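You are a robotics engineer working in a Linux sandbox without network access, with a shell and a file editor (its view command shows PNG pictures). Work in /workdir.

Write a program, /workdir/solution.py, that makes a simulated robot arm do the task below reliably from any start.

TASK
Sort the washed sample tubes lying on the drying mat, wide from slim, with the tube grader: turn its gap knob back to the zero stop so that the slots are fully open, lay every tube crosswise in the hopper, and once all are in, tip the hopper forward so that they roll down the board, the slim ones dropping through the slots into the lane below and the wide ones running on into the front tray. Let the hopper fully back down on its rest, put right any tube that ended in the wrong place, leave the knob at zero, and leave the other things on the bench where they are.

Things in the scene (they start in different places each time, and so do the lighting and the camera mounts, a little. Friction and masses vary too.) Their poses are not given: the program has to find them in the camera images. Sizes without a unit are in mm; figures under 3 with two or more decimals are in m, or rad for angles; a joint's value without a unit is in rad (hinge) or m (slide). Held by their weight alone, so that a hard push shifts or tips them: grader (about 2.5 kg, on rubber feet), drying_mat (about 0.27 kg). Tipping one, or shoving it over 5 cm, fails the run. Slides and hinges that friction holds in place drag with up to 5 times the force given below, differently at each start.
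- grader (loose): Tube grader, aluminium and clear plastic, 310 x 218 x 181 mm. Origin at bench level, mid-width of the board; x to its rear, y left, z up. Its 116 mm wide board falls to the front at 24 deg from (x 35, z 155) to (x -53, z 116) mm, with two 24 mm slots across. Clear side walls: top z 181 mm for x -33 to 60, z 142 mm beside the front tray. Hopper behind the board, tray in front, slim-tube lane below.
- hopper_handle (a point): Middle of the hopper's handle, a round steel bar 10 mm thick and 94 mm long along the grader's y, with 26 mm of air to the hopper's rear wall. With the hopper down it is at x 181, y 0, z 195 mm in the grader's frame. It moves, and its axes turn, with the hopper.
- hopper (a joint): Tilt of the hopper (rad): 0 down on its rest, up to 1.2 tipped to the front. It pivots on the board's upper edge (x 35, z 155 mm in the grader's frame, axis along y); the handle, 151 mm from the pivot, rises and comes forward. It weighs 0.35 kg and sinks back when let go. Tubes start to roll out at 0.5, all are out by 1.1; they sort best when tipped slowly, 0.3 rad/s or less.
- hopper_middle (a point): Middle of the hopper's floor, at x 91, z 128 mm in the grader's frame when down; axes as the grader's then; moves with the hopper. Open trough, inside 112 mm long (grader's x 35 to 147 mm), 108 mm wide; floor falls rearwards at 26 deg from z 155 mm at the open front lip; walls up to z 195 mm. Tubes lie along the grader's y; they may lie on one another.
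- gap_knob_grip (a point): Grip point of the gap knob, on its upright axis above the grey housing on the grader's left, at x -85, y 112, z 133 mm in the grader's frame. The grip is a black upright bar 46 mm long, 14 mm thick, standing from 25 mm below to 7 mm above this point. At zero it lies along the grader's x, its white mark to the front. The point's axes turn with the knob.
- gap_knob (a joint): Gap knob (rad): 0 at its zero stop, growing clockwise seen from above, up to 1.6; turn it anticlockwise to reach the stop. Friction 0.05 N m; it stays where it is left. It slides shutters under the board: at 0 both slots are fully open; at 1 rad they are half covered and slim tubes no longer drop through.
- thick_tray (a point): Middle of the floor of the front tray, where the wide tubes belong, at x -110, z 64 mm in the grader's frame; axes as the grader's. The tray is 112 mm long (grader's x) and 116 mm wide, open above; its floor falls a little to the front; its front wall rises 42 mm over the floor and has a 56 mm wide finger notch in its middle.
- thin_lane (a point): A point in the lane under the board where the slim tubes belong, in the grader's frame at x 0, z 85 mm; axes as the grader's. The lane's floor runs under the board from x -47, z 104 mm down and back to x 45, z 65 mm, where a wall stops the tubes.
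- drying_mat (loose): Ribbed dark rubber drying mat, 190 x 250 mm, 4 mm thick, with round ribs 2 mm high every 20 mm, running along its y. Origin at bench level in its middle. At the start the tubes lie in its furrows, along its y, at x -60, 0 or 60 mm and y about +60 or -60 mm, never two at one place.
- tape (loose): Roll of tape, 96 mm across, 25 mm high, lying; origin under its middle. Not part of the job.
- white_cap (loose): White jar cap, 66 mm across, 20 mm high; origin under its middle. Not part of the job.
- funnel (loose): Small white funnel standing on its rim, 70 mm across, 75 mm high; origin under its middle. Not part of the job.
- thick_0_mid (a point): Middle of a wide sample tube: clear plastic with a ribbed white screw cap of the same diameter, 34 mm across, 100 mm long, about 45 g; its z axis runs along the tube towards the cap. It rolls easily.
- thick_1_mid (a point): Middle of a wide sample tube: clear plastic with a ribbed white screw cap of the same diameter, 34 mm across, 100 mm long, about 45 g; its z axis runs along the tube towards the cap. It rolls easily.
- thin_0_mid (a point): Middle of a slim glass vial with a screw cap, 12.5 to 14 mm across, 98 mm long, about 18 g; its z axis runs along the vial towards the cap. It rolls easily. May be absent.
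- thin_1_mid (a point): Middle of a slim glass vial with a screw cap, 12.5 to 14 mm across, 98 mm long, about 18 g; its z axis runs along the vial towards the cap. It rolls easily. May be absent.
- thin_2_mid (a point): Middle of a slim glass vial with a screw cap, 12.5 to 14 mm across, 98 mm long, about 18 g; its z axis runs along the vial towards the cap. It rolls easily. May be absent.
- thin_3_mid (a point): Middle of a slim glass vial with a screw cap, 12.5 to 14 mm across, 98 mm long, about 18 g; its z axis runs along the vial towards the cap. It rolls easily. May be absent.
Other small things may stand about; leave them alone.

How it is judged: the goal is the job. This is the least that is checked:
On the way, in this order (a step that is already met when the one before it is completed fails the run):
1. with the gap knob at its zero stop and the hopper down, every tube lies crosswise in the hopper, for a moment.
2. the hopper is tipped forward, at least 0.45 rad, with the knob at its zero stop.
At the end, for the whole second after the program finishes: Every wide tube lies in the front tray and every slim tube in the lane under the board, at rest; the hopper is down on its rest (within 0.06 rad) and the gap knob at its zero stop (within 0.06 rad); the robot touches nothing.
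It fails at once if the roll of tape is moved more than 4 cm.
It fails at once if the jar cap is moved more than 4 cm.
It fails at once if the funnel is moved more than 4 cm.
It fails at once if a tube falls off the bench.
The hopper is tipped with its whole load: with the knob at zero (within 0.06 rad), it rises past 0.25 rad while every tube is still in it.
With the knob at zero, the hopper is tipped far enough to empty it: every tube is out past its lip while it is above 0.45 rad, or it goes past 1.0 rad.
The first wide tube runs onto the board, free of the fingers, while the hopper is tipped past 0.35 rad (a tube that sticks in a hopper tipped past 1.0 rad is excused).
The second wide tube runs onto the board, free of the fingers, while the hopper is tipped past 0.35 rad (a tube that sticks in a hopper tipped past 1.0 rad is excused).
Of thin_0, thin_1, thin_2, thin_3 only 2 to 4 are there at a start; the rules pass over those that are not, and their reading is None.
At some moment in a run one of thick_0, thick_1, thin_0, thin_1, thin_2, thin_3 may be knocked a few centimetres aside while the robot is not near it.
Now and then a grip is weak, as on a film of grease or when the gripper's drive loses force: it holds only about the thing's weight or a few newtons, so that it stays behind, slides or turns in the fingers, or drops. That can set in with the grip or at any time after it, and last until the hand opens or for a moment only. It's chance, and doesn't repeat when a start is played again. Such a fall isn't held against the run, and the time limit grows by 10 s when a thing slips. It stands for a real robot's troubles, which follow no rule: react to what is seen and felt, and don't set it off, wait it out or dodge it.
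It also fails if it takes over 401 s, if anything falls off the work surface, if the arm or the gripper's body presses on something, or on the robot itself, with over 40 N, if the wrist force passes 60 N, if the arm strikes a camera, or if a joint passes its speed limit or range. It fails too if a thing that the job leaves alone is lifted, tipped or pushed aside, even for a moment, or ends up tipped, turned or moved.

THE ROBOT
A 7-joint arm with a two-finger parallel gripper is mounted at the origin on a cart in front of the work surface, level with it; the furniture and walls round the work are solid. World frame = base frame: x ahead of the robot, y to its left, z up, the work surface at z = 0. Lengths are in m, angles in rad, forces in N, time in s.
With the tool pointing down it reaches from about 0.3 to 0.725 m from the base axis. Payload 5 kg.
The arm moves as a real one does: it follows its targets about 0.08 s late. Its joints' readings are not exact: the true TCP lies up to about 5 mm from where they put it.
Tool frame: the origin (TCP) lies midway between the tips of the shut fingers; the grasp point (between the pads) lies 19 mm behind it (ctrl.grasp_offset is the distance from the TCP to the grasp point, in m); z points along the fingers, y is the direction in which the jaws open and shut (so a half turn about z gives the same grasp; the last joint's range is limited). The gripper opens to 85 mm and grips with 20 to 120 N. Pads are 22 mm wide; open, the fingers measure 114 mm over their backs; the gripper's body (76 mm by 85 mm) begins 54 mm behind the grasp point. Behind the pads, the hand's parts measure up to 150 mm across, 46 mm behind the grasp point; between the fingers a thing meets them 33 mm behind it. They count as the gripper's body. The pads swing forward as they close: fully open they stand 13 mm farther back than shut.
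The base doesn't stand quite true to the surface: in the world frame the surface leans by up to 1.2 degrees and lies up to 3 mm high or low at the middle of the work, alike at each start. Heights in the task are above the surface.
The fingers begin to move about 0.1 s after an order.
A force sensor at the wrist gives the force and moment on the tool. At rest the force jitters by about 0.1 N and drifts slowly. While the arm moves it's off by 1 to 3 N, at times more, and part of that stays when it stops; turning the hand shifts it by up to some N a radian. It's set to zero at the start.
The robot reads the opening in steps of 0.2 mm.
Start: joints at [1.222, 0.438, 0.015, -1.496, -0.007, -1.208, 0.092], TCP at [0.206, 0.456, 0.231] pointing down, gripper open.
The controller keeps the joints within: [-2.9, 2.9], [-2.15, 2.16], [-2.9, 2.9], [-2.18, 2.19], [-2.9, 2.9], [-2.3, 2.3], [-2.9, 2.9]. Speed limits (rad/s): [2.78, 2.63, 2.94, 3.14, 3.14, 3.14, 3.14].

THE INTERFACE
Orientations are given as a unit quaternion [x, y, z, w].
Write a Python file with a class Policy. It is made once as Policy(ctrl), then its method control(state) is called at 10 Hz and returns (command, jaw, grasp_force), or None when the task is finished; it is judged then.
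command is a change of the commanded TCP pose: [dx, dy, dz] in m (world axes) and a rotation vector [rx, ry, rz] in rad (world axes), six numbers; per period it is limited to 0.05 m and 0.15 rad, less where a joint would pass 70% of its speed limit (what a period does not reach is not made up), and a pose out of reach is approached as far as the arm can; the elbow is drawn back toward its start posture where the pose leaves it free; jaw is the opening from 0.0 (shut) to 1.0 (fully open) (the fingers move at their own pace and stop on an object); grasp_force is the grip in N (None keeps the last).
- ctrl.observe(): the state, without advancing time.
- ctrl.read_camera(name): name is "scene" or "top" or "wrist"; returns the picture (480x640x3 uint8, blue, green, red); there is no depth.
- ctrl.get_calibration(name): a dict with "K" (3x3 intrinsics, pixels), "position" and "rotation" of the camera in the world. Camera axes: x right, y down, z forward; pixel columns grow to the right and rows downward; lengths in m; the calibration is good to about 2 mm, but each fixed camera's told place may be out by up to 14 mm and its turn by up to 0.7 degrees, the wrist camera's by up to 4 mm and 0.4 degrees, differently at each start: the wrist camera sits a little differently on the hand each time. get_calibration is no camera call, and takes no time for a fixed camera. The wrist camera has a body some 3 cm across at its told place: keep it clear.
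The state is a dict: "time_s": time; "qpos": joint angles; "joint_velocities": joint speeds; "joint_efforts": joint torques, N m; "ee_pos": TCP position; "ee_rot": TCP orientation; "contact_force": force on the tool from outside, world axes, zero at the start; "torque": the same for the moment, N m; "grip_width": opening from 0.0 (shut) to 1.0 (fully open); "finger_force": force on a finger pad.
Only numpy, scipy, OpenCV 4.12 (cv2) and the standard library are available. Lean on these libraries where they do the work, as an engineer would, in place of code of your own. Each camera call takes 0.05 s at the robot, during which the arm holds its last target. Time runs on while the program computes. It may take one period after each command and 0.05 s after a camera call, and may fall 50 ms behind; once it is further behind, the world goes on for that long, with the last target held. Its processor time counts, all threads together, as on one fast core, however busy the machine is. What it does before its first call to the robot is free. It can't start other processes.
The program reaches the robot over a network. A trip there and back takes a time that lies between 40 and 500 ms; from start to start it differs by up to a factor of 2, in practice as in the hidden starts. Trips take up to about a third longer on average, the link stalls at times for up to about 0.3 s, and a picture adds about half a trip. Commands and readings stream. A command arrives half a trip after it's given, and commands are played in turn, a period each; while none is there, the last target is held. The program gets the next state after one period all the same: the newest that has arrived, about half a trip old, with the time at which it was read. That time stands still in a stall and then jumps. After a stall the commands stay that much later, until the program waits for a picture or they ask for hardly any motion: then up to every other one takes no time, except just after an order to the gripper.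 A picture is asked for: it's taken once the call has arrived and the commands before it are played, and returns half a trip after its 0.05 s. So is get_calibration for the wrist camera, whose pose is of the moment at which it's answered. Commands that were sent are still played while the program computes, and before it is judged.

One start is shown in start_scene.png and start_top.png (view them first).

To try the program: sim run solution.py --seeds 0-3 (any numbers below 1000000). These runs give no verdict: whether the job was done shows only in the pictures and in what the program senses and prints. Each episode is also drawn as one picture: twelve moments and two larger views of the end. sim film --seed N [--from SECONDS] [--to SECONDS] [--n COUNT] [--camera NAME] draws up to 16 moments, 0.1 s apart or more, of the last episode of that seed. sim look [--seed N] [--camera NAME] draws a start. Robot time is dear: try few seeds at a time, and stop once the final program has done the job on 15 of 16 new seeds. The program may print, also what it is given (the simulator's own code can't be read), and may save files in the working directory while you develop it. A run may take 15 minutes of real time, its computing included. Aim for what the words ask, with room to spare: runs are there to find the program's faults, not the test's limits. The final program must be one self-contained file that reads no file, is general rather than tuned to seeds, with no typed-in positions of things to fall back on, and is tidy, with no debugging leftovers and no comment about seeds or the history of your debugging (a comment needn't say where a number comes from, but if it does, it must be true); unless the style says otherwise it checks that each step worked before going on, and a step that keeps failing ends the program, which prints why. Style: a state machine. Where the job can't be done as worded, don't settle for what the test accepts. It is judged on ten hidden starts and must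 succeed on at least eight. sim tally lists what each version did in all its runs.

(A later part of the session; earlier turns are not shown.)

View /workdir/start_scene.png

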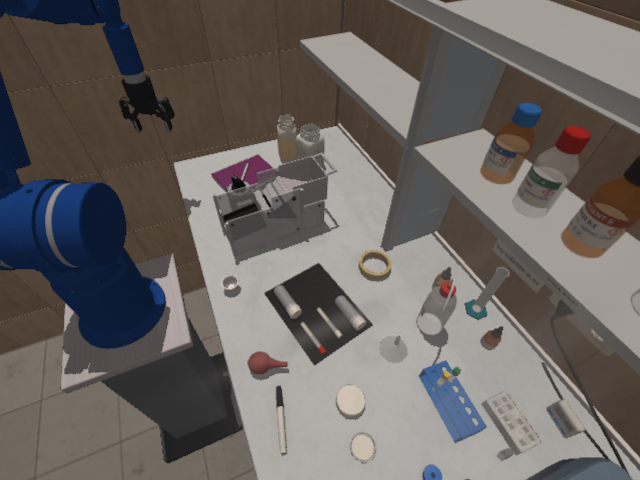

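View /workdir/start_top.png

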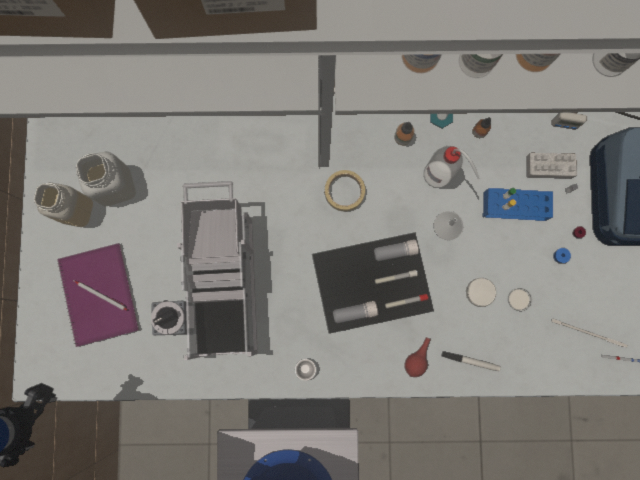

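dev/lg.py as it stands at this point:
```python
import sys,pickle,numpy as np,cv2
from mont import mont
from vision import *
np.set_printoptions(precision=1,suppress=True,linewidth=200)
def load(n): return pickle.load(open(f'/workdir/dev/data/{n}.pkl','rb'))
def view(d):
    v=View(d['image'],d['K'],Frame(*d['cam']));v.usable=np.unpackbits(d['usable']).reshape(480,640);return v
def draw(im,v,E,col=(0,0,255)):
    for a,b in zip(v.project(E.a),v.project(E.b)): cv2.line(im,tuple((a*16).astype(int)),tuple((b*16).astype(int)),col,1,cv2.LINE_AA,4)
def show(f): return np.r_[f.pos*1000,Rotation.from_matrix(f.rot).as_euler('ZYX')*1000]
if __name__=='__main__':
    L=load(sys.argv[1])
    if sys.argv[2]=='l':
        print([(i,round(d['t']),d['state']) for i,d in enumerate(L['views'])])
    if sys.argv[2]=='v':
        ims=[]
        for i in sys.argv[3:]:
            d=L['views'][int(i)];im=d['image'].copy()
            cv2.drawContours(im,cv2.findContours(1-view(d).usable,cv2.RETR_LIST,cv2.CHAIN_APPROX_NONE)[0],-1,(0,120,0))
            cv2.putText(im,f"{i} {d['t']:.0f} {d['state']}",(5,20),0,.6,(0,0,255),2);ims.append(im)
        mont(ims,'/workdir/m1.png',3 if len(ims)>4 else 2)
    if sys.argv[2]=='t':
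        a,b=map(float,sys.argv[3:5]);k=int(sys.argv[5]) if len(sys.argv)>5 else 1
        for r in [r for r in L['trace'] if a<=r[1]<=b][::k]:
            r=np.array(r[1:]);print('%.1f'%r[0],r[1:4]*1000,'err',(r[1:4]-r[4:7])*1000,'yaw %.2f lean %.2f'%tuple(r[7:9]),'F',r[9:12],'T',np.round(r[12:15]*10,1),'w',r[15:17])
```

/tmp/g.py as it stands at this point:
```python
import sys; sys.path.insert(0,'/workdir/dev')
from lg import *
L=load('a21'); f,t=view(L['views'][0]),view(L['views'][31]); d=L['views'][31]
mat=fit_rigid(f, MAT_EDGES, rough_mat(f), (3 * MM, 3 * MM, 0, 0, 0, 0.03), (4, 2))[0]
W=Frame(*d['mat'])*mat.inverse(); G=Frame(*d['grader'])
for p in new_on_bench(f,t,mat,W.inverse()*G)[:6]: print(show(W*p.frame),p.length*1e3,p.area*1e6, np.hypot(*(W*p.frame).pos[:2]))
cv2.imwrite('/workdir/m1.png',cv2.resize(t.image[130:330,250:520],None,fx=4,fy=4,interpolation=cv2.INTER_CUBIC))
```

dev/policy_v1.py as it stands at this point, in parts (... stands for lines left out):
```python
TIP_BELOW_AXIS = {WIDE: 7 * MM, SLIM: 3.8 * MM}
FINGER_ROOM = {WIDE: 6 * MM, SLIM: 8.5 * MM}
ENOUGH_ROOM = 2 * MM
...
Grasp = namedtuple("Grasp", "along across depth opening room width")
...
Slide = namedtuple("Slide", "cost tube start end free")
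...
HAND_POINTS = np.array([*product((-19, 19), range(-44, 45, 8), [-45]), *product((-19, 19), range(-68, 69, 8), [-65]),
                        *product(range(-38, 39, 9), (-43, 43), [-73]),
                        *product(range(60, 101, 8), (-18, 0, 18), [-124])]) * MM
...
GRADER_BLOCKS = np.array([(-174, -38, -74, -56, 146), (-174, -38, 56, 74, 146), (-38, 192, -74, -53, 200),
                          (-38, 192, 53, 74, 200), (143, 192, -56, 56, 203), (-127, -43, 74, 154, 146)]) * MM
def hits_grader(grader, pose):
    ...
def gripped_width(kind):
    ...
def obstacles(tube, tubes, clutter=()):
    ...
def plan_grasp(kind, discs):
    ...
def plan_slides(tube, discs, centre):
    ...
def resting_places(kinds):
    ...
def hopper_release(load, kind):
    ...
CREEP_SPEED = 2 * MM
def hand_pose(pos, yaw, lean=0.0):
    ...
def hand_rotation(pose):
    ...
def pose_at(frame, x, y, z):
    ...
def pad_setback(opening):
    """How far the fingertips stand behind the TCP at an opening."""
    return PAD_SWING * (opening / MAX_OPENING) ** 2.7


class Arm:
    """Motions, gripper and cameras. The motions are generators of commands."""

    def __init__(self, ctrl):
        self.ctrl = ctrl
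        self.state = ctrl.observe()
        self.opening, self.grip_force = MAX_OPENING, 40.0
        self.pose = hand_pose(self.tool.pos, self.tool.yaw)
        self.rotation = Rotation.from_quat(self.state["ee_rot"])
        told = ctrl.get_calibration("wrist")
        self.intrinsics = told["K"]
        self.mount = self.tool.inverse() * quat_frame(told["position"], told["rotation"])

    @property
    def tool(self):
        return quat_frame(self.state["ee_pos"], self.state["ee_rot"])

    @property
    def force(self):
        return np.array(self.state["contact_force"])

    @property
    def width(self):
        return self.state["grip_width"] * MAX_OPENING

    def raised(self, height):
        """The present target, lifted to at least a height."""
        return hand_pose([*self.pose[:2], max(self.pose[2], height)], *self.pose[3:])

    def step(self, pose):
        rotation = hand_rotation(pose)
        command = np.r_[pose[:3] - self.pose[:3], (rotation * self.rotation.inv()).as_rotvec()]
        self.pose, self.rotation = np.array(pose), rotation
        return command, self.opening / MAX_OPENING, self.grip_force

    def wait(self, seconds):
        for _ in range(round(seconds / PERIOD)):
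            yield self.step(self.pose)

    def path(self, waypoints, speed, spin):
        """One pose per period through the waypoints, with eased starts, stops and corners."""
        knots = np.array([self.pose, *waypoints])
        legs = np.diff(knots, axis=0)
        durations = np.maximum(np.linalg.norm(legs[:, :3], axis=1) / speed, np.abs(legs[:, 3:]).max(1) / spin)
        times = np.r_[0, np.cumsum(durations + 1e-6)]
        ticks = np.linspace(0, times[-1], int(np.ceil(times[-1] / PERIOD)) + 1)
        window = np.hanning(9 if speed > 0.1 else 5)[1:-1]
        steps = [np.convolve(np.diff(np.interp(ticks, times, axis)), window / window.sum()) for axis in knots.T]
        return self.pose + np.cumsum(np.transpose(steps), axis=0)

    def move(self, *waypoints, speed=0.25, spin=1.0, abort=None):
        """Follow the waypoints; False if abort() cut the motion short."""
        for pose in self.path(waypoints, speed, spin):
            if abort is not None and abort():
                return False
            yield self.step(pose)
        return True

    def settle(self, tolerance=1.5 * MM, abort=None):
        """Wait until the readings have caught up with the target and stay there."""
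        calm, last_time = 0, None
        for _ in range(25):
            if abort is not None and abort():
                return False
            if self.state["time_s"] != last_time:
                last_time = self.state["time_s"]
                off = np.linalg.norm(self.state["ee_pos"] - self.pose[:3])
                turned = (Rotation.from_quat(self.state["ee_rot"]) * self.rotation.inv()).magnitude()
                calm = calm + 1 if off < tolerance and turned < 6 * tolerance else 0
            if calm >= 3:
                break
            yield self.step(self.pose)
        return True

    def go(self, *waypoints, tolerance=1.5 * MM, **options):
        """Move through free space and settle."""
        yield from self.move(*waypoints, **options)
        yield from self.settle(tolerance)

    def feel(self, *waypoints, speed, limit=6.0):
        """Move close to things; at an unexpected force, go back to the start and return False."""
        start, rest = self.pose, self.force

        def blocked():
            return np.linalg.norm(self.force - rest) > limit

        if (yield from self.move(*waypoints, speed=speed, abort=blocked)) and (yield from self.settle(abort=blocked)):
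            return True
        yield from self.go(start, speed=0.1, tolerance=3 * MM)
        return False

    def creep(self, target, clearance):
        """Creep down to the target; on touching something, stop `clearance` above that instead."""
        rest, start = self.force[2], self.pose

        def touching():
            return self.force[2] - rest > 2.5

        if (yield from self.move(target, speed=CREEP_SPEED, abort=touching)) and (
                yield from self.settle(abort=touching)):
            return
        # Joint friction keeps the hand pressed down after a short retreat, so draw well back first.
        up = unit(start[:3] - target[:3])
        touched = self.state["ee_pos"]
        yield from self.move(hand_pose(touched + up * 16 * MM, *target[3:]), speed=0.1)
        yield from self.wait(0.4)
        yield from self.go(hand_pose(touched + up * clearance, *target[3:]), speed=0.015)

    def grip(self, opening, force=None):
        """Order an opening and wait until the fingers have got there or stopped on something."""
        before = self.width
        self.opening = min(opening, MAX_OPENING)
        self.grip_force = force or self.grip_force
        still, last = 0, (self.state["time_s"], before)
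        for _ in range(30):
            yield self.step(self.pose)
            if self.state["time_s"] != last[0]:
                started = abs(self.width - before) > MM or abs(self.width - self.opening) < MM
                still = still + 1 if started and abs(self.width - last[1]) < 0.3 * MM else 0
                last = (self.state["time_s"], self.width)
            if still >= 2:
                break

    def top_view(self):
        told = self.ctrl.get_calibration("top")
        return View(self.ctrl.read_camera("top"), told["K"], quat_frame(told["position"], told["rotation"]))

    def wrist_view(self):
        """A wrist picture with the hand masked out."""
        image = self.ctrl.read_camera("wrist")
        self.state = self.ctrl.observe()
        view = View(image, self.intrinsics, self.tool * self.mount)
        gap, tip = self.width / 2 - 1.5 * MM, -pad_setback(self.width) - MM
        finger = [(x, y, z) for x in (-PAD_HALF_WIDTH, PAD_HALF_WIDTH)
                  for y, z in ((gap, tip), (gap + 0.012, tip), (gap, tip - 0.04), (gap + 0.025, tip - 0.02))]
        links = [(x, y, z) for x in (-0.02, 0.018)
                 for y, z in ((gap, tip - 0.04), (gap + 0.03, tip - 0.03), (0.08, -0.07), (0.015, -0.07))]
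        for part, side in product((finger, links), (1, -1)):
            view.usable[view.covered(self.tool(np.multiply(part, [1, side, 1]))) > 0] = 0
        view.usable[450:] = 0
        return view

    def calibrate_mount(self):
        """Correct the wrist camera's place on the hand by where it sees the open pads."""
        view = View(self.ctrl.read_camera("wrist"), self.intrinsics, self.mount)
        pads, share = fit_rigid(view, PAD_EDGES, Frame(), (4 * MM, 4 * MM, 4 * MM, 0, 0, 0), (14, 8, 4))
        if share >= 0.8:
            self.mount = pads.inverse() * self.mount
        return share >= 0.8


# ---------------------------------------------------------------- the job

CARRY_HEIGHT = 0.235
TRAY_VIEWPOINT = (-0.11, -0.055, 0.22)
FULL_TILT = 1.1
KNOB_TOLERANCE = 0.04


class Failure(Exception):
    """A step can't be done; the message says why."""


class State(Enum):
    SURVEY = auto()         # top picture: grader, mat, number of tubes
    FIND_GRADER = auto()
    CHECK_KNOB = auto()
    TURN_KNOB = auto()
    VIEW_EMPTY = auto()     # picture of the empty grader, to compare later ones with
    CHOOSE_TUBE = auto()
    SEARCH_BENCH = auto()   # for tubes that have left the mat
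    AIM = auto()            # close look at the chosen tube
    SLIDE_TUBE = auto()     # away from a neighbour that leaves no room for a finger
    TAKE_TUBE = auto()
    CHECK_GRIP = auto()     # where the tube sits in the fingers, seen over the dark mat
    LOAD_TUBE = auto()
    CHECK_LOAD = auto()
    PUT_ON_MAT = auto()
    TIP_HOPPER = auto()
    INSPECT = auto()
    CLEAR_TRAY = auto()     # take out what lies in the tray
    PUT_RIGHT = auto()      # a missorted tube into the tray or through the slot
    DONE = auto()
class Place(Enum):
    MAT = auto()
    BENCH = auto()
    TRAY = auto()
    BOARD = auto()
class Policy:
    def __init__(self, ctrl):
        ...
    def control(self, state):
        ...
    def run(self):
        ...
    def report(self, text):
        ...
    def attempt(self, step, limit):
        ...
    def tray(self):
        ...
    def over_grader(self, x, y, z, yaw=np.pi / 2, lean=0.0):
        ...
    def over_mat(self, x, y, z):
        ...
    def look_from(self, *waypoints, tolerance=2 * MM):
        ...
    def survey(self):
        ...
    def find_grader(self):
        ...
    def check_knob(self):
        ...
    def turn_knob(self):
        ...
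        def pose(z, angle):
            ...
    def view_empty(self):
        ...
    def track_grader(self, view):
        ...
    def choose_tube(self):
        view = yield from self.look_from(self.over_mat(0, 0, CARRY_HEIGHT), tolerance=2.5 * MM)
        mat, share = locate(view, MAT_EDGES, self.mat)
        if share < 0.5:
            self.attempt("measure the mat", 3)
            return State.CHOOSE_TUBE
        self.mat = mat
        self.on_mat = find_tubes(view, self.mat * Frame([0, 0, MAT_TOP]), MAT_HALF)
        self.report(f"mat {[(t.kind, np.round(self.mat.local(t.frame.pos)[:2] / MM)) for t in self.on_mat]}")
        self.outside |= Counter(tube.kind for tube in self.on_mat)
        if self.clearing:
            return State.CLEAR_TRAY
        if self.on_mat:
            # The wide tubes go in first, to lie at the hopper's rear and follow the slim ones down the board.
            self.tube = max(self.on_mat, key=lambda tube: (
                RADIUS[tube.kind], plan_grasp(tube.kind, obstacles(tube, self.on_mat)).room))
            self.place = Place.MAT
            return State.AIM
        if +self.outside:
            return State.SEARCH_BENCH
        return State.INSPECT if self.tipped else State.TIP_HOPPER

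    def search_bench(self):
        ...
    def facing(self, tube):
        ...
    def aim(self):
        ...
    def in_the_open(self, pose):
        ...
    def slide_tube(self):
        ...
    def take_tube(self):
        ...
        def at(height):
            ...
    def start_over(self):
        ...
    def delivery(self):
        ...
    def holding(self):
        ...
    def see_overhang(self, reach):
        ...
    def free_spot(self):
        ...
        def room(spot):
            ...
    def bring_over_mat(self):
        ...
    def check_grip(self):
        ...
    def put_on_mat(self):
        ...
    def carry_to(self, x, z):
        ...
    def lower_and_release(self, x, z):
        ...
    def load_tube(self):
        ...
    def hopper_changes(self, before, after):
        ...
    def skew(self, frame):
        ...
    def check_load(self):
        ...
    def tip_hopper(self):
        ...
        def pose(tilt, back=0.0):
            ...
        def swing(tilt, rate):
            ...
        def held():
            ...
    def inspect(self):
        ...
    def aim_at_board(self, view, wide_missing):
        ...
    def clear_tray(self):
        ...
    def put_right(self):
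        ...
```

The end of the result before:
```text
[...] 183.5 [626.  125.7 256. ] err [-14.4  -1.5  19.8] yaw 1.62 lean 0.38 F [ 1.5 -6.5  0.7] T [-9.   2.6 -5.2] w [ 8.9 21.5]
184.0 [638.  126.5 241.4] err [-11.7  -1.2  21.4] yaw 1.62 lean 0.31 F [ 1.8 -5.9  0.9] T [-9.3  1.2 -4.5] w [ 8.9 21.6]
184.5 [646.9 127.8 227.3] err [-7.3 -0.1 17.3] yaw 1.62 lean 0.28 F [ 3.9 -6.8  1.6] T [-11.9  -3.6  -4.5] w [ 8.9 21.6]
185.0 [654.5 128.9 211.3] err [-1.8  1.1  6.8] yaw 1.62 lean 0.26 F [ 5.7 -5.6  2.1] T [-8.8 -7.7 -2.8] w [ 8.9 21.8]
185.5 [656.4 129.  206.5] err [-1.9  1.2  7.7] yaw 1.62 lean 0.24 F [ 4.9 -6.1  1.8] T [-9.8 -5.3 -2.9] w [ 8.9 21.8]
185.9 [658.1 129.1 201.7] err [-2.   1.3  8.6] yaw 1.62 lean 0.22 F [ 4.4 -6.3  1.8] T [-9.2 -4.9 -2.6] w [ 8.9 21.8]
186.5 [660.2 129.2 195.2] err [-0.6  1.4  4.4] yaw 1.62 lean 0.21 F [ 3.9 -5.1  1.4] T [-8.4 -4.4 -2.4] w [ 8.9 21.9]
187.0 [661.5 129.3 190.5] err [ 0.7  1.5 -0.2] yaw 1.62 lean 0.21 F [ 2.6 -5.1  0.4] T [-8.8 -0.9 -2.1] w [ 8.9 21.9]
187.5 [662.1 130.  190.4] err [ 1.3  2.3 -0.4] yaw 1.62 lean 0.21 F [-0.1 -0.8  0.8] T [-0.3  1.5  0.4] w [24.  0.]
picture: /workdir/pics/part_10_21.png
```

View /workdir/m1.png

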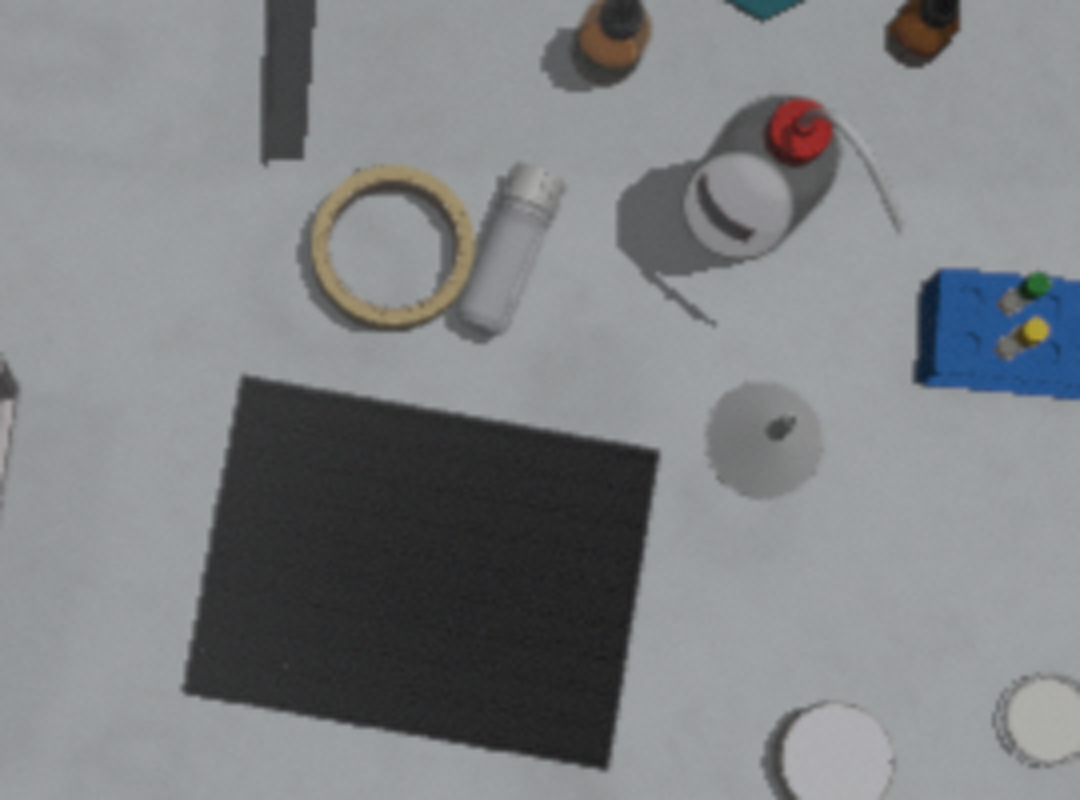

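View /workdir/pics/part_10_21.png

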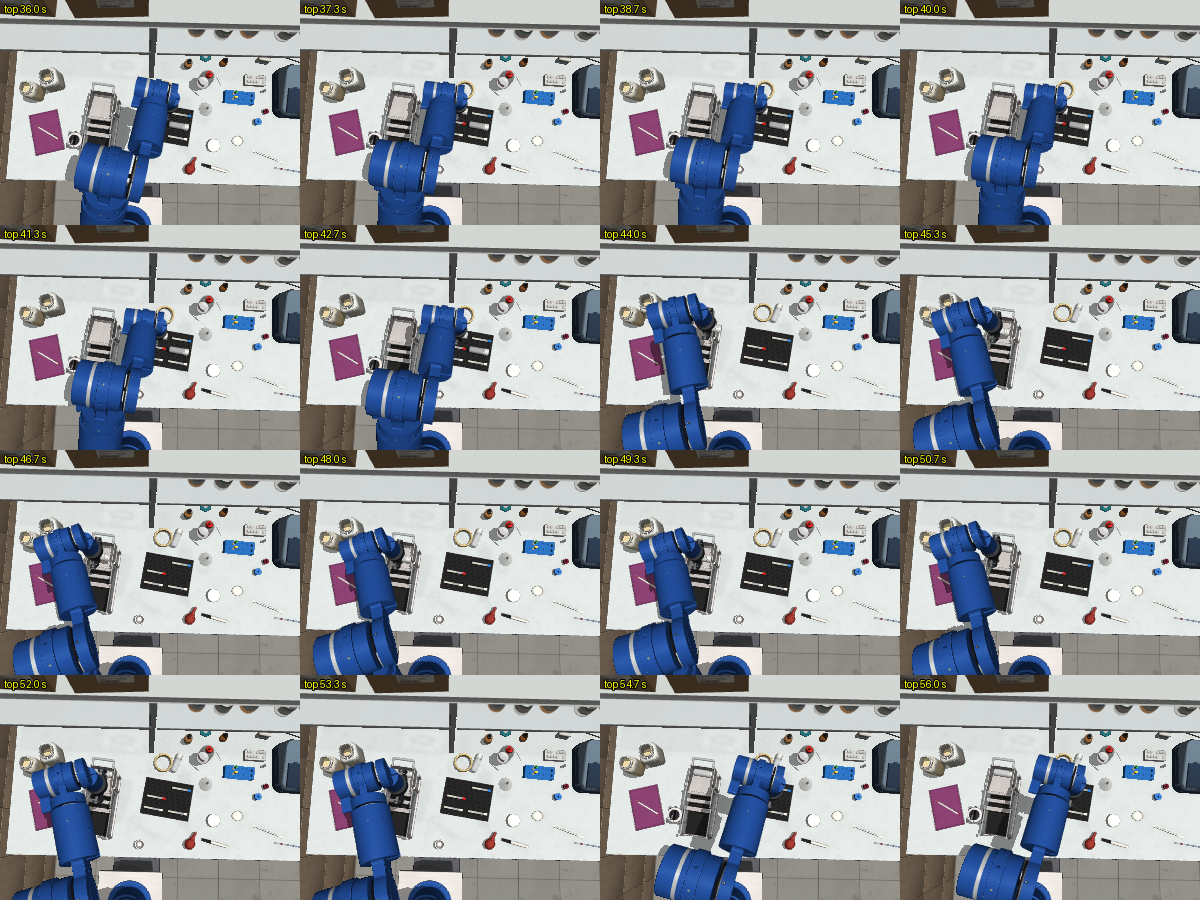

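```bash
cd /workdir; sim film --seed 21 --from 42.6 --to 44.1 --n 16 --camera scene; sim tally | tail -30
```

View /workdir/pics/part_11_21.png

```text
picture: /workdir/pics/part_11_21.png
versions 1-3: 5 runs
version 4, dev/run.py: 1 runs, on seeds 0; peak wrist force 42 N, highest fall 712 mm, largest shift of a thing to be left alone 921 mm
version 5, dev/run.py: 1 runs, on seeds 0; peak wrist force 57 N, highest fall 883 mm, largest shift of a thing to be left alone 37 mm
version 6, dev/run.py: 2 runs, on seeds 1-2; peak wrist force 60 N, highest fall 9 mm, largest shift of a thing to be left alone 0 mm
version 7, dev/run.py: 2 runs, on seeds 1-2; peak wrist force 28 N, highest fall 38 mm, largest shift of a thing to be left alone 0 mm
version 8, dev/run.py: 2 runs, on seeds 5-6; peak wrist force 42 N, highest fall 2 mm, largest shift of a thing to be left alone 0 mm
version 9, dev/run.py: 2 runs, on seeds 2,4; peak wrist force 25 N, highest fall 6 mm, largest shift of a thing to be left alone 0 mm
version 10, dev/run2.py: 1 runs, on seeds 1; peak wrist force 22 N, highest fall 9 mm, largest shift of a thing to be left alone 0 mm
version 11, dev/run.py: 1 runs, on seeds 8; peak wrist force 28 N, highest fall 37 mm, largest shift of a thing to be left alone 0 mm
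version 12, dev/run2.py: 1 runs, on seeds 1; peak wrist force 20 N, highest fall 33 mm, largest shift of a thing to be left alone 0 mm
version 13, dev/run2.py: 1 runs, on seeds 1; peak wrist force 65 N, highest fall 35 mm, largest shift of a thing to be left alone 0 mm
version 14, dev/run.py: 3 runs, on seeds 20-22; peak wrist force 30 N, highest fall 43 mm, largest shift of a thing to be left alone 15 mm
version 15, dev/run2.py: 1 runs, on seeds 1; peak wrist force 62 N, highest fall 33 mm, largest shift of a thing to be left alone 0 mm
The program as it stands hasn't run.
```

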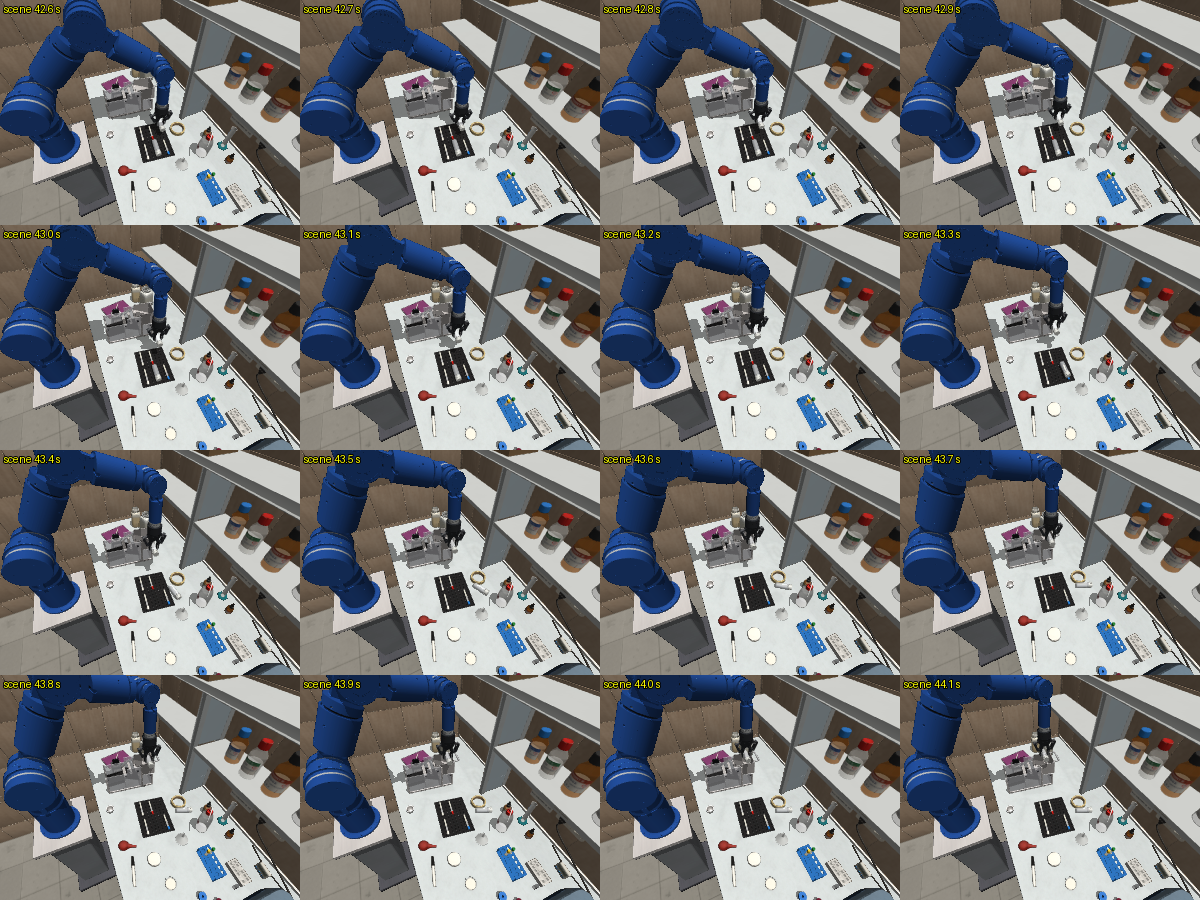

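```bash
cd /workdir/dev; cat > /tmp/g.py <<'E'
import sys; sys.path.insert(0,'/workdir/dev')
from lg import *
im=np.full((1200,1500,3),255,np.uint8)
for k,n in enumerate(['a20','a21','a22','a8']):
    L=load(n); T=[r for r in L['trace']]
    i0=[i for i,r in enumerate(T) if r[0]=='TIP_HOPPER'][0]; i1=[i for i,r in enumerate(T) if r[0]=='INSPECT'][0]
    A=np.array([r[1:] for r in T[i0:i1]]); A=A[A[:,15]<10]
    d=[d for d in L['views'] if d['t']<A[0,0]][-1]; G=Frame(*d['grader'])
    def rad(P,lean):
        p=G.local(P)-PIVOT-0.013*np.c_[np.sin(lean),0*lean,-np.cos(lean)]
        return np.hypot(p[:,0],p[:,2])*1e3-151.4,np.arctan2(p[:,2],p[:,0]),p[:,1]*1e3
    rc,ac,yc=rad(A[:,4:7],A[:,8]); a=ac
    for _ in range(3): rm,a,ym=rad(A[:,1:4],0.2+0.5*(a-0.267))
    F=A[:,9:12]@G.rot; Fr=F[:,0]*np.cos(a)+F[:,2]*np.sin(a); Ft=-F[:,0]*np.sin(a)+F[:,2]*np.cos(a)
    x=((A[:,0]-A[0,0])*80+20); y0=150+300*k
    cv2.line(im,(0,y0),(1500,y0),(180,180,180))
    for s,c,g in ((rc,(0,160,0),14),(rm,(255,0,0),14),(Fr,(0,0,255),5),(Ft,(255,0,255),5),(a-.267,(0,0,0),100),(F[:,1],(0,200,255),5)):
        cv2.polylines(im,[np.c_[x,y0-s*g].astype(np.int32)],False,c,1,cv2.LINE_AA)
    cv2.putText(im,n,(10,y0-120),0,.7,(0,0,0))
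    if k<3:
        print(n); print(np.round(A[::12,17:24],2).astype(str))
cv2.imwrite('/workdir/m1.png',im)
E
python3 /tmp/g.py
```

View /workdir/m1.png

```text
a20
[['0.25' '0.7' '0.1' '-1.2' '-0.14' '-1.06' '-1.2']
 ['0.29' '0.65' '0.06' '-1.28' '-0.14' '-0.97' '-1.19']
 ['0.37' '0.53' '-0.03' '-1.45' '-0.14' '-0.81' '-1.15']
 ['0.44' '0.46' '-0.1' '-1.55' '-0.16' '-0.72' '-1.12']
 ['0.54' '0.4' '-0.18' '-1.65' '-0.19' '-0.61' '-1.06']
 ['0.66' '0.35' '-0.29' '-1.76' '-0.26' '-0.5' '-0.97']
 ['0.85' '0.33' '-0.45' '-1.87' '-0.35' '-0.38' '-0.84']
 ['1.11' '0.38' '-0.71' '-1.95' '-0.39' '-0.24' '-0.71']
 ['1.16' '0.41' '-0.77' '-1.96' '-0.31' '-0.21' '-0.77']
 ['0.93' '0.38' '-0.56' '-1.83' '-0.22' '-0.36' '-0.94']
 ['0.61' '0.44' '-0.28' '-1.61' '-0.11' '-0.61' '-1.13']
 ['0.43' '0.56' '-0.12' '-1.4' '-0.08' '-0.82' '-1.2']
 ['0.33' '0.66' '-0.02' '-1.26' '-0.09' '-0.97' '-1.22']
 ['0.29' '0.7' '0.03' '-1.19' '-0.11' '-1.03' '-1.22']]
a21
[['0.24' '0.73' '0.1' '-1.14' '-0.16' '-1.09' '-1.09']
 ['0.26' '0.69' '0.07' '-1.21' '-0.17' '-1.03' '-1.07']
 ['0.35' '0.57' '-0.02' '-1.38' '-0.19' '-0.87' '-1.02']
 ['0.43' '0.51' '-0.09' '-1.48' '-0.22' '-0.77' '-0.97']
 ['0.53' '0.45' '-0.18' '-1.59' '-0.26' '-0.67' '-0.9']
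 ['0.66' '0.41' '-0.28' '-1.69' '-0.33' '-0.57' '-0.8']
 ['0.82' '0.39' '-0.43' '-1.79' '-0.41' '-0.47' '-0.67']
 ['1.04' '0.42' '-0.64' '-1.88' '-0.49' '-0.36' '-0.52']
 ['1.16' '0.46' '-0.75' '-1.91' '-0.46' '-0.3' '-0.5']
 ['1.0' '0.44' '-0.61' '-1.82' '-0.37' '-0.39' '-0.66']
 ['0.64' '0.46' '-0.3' '-1.6' '-0.22' '-0.62' '-0.92']
 ['0.44' '0.56' '-0.13' '-1.39' '-0.15' '-0.82' '-1.04']
 ['0.31' '0.67' '-0.01' '-1.21' '-0.14' '-0.99' '-1.09']
 ['0.27' '0.72' '0.05' '-1.14' '-0.15' '-1.06' '-1.09']]
a22
[['0.22' '0.7' '0.1' '-1.21' '-0.13' '-1.05' '-1.27']
 ['0.25' '0.65' '0.07' '-1.28' '-0.12' '-0.98' '-1.27']
 ['0.32' '0.52' '-0.01' '-1.45' '-0.12' '-0.82' '-1.25']
 ['0.38' '0.45' '-0.08' '-1.56' '-0.12' '-0.71' '-1.22']
 ['0.47' '0.39' '-0.15' '-1.67' '-0.15' '-0.6' '-1.18']
 ['0.57' '0.34' '-0.25' '-1.77' '-0.19' '-0.49' '-1.11']
 ['0.74' '0.31' '-0.4' '-1.87' '-0.26' '-0.36' '-1.0']
 ['0.98' '0.33' '-0.63' '-1.96' '-0.31' '-0.23' '-0.89']
 ['1.07' '0.36' '-0.72' '-1.97' '-0.24' '-0.19' '-0.93']
 ['0.87' '0.35' '-0.54' '-1.86' '-0.15' '-0.33' '-1.08']
 ['0.58' '0.4' '-0.3' '-1.66' '-0.07' '-0.56' '-1.23']
 ['0.4' '0.53' '-0.13' '-1.45' '-0.04' '-0.78' '-1.29']
 ['0.3' '0.64' '-0.02' '-1.29' '-0.06' '-0.95' '-1.3']
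 ['0.26' '0.68' '0.03' '-1.23' '-0.08' '-1.01' '-1.3']]
```

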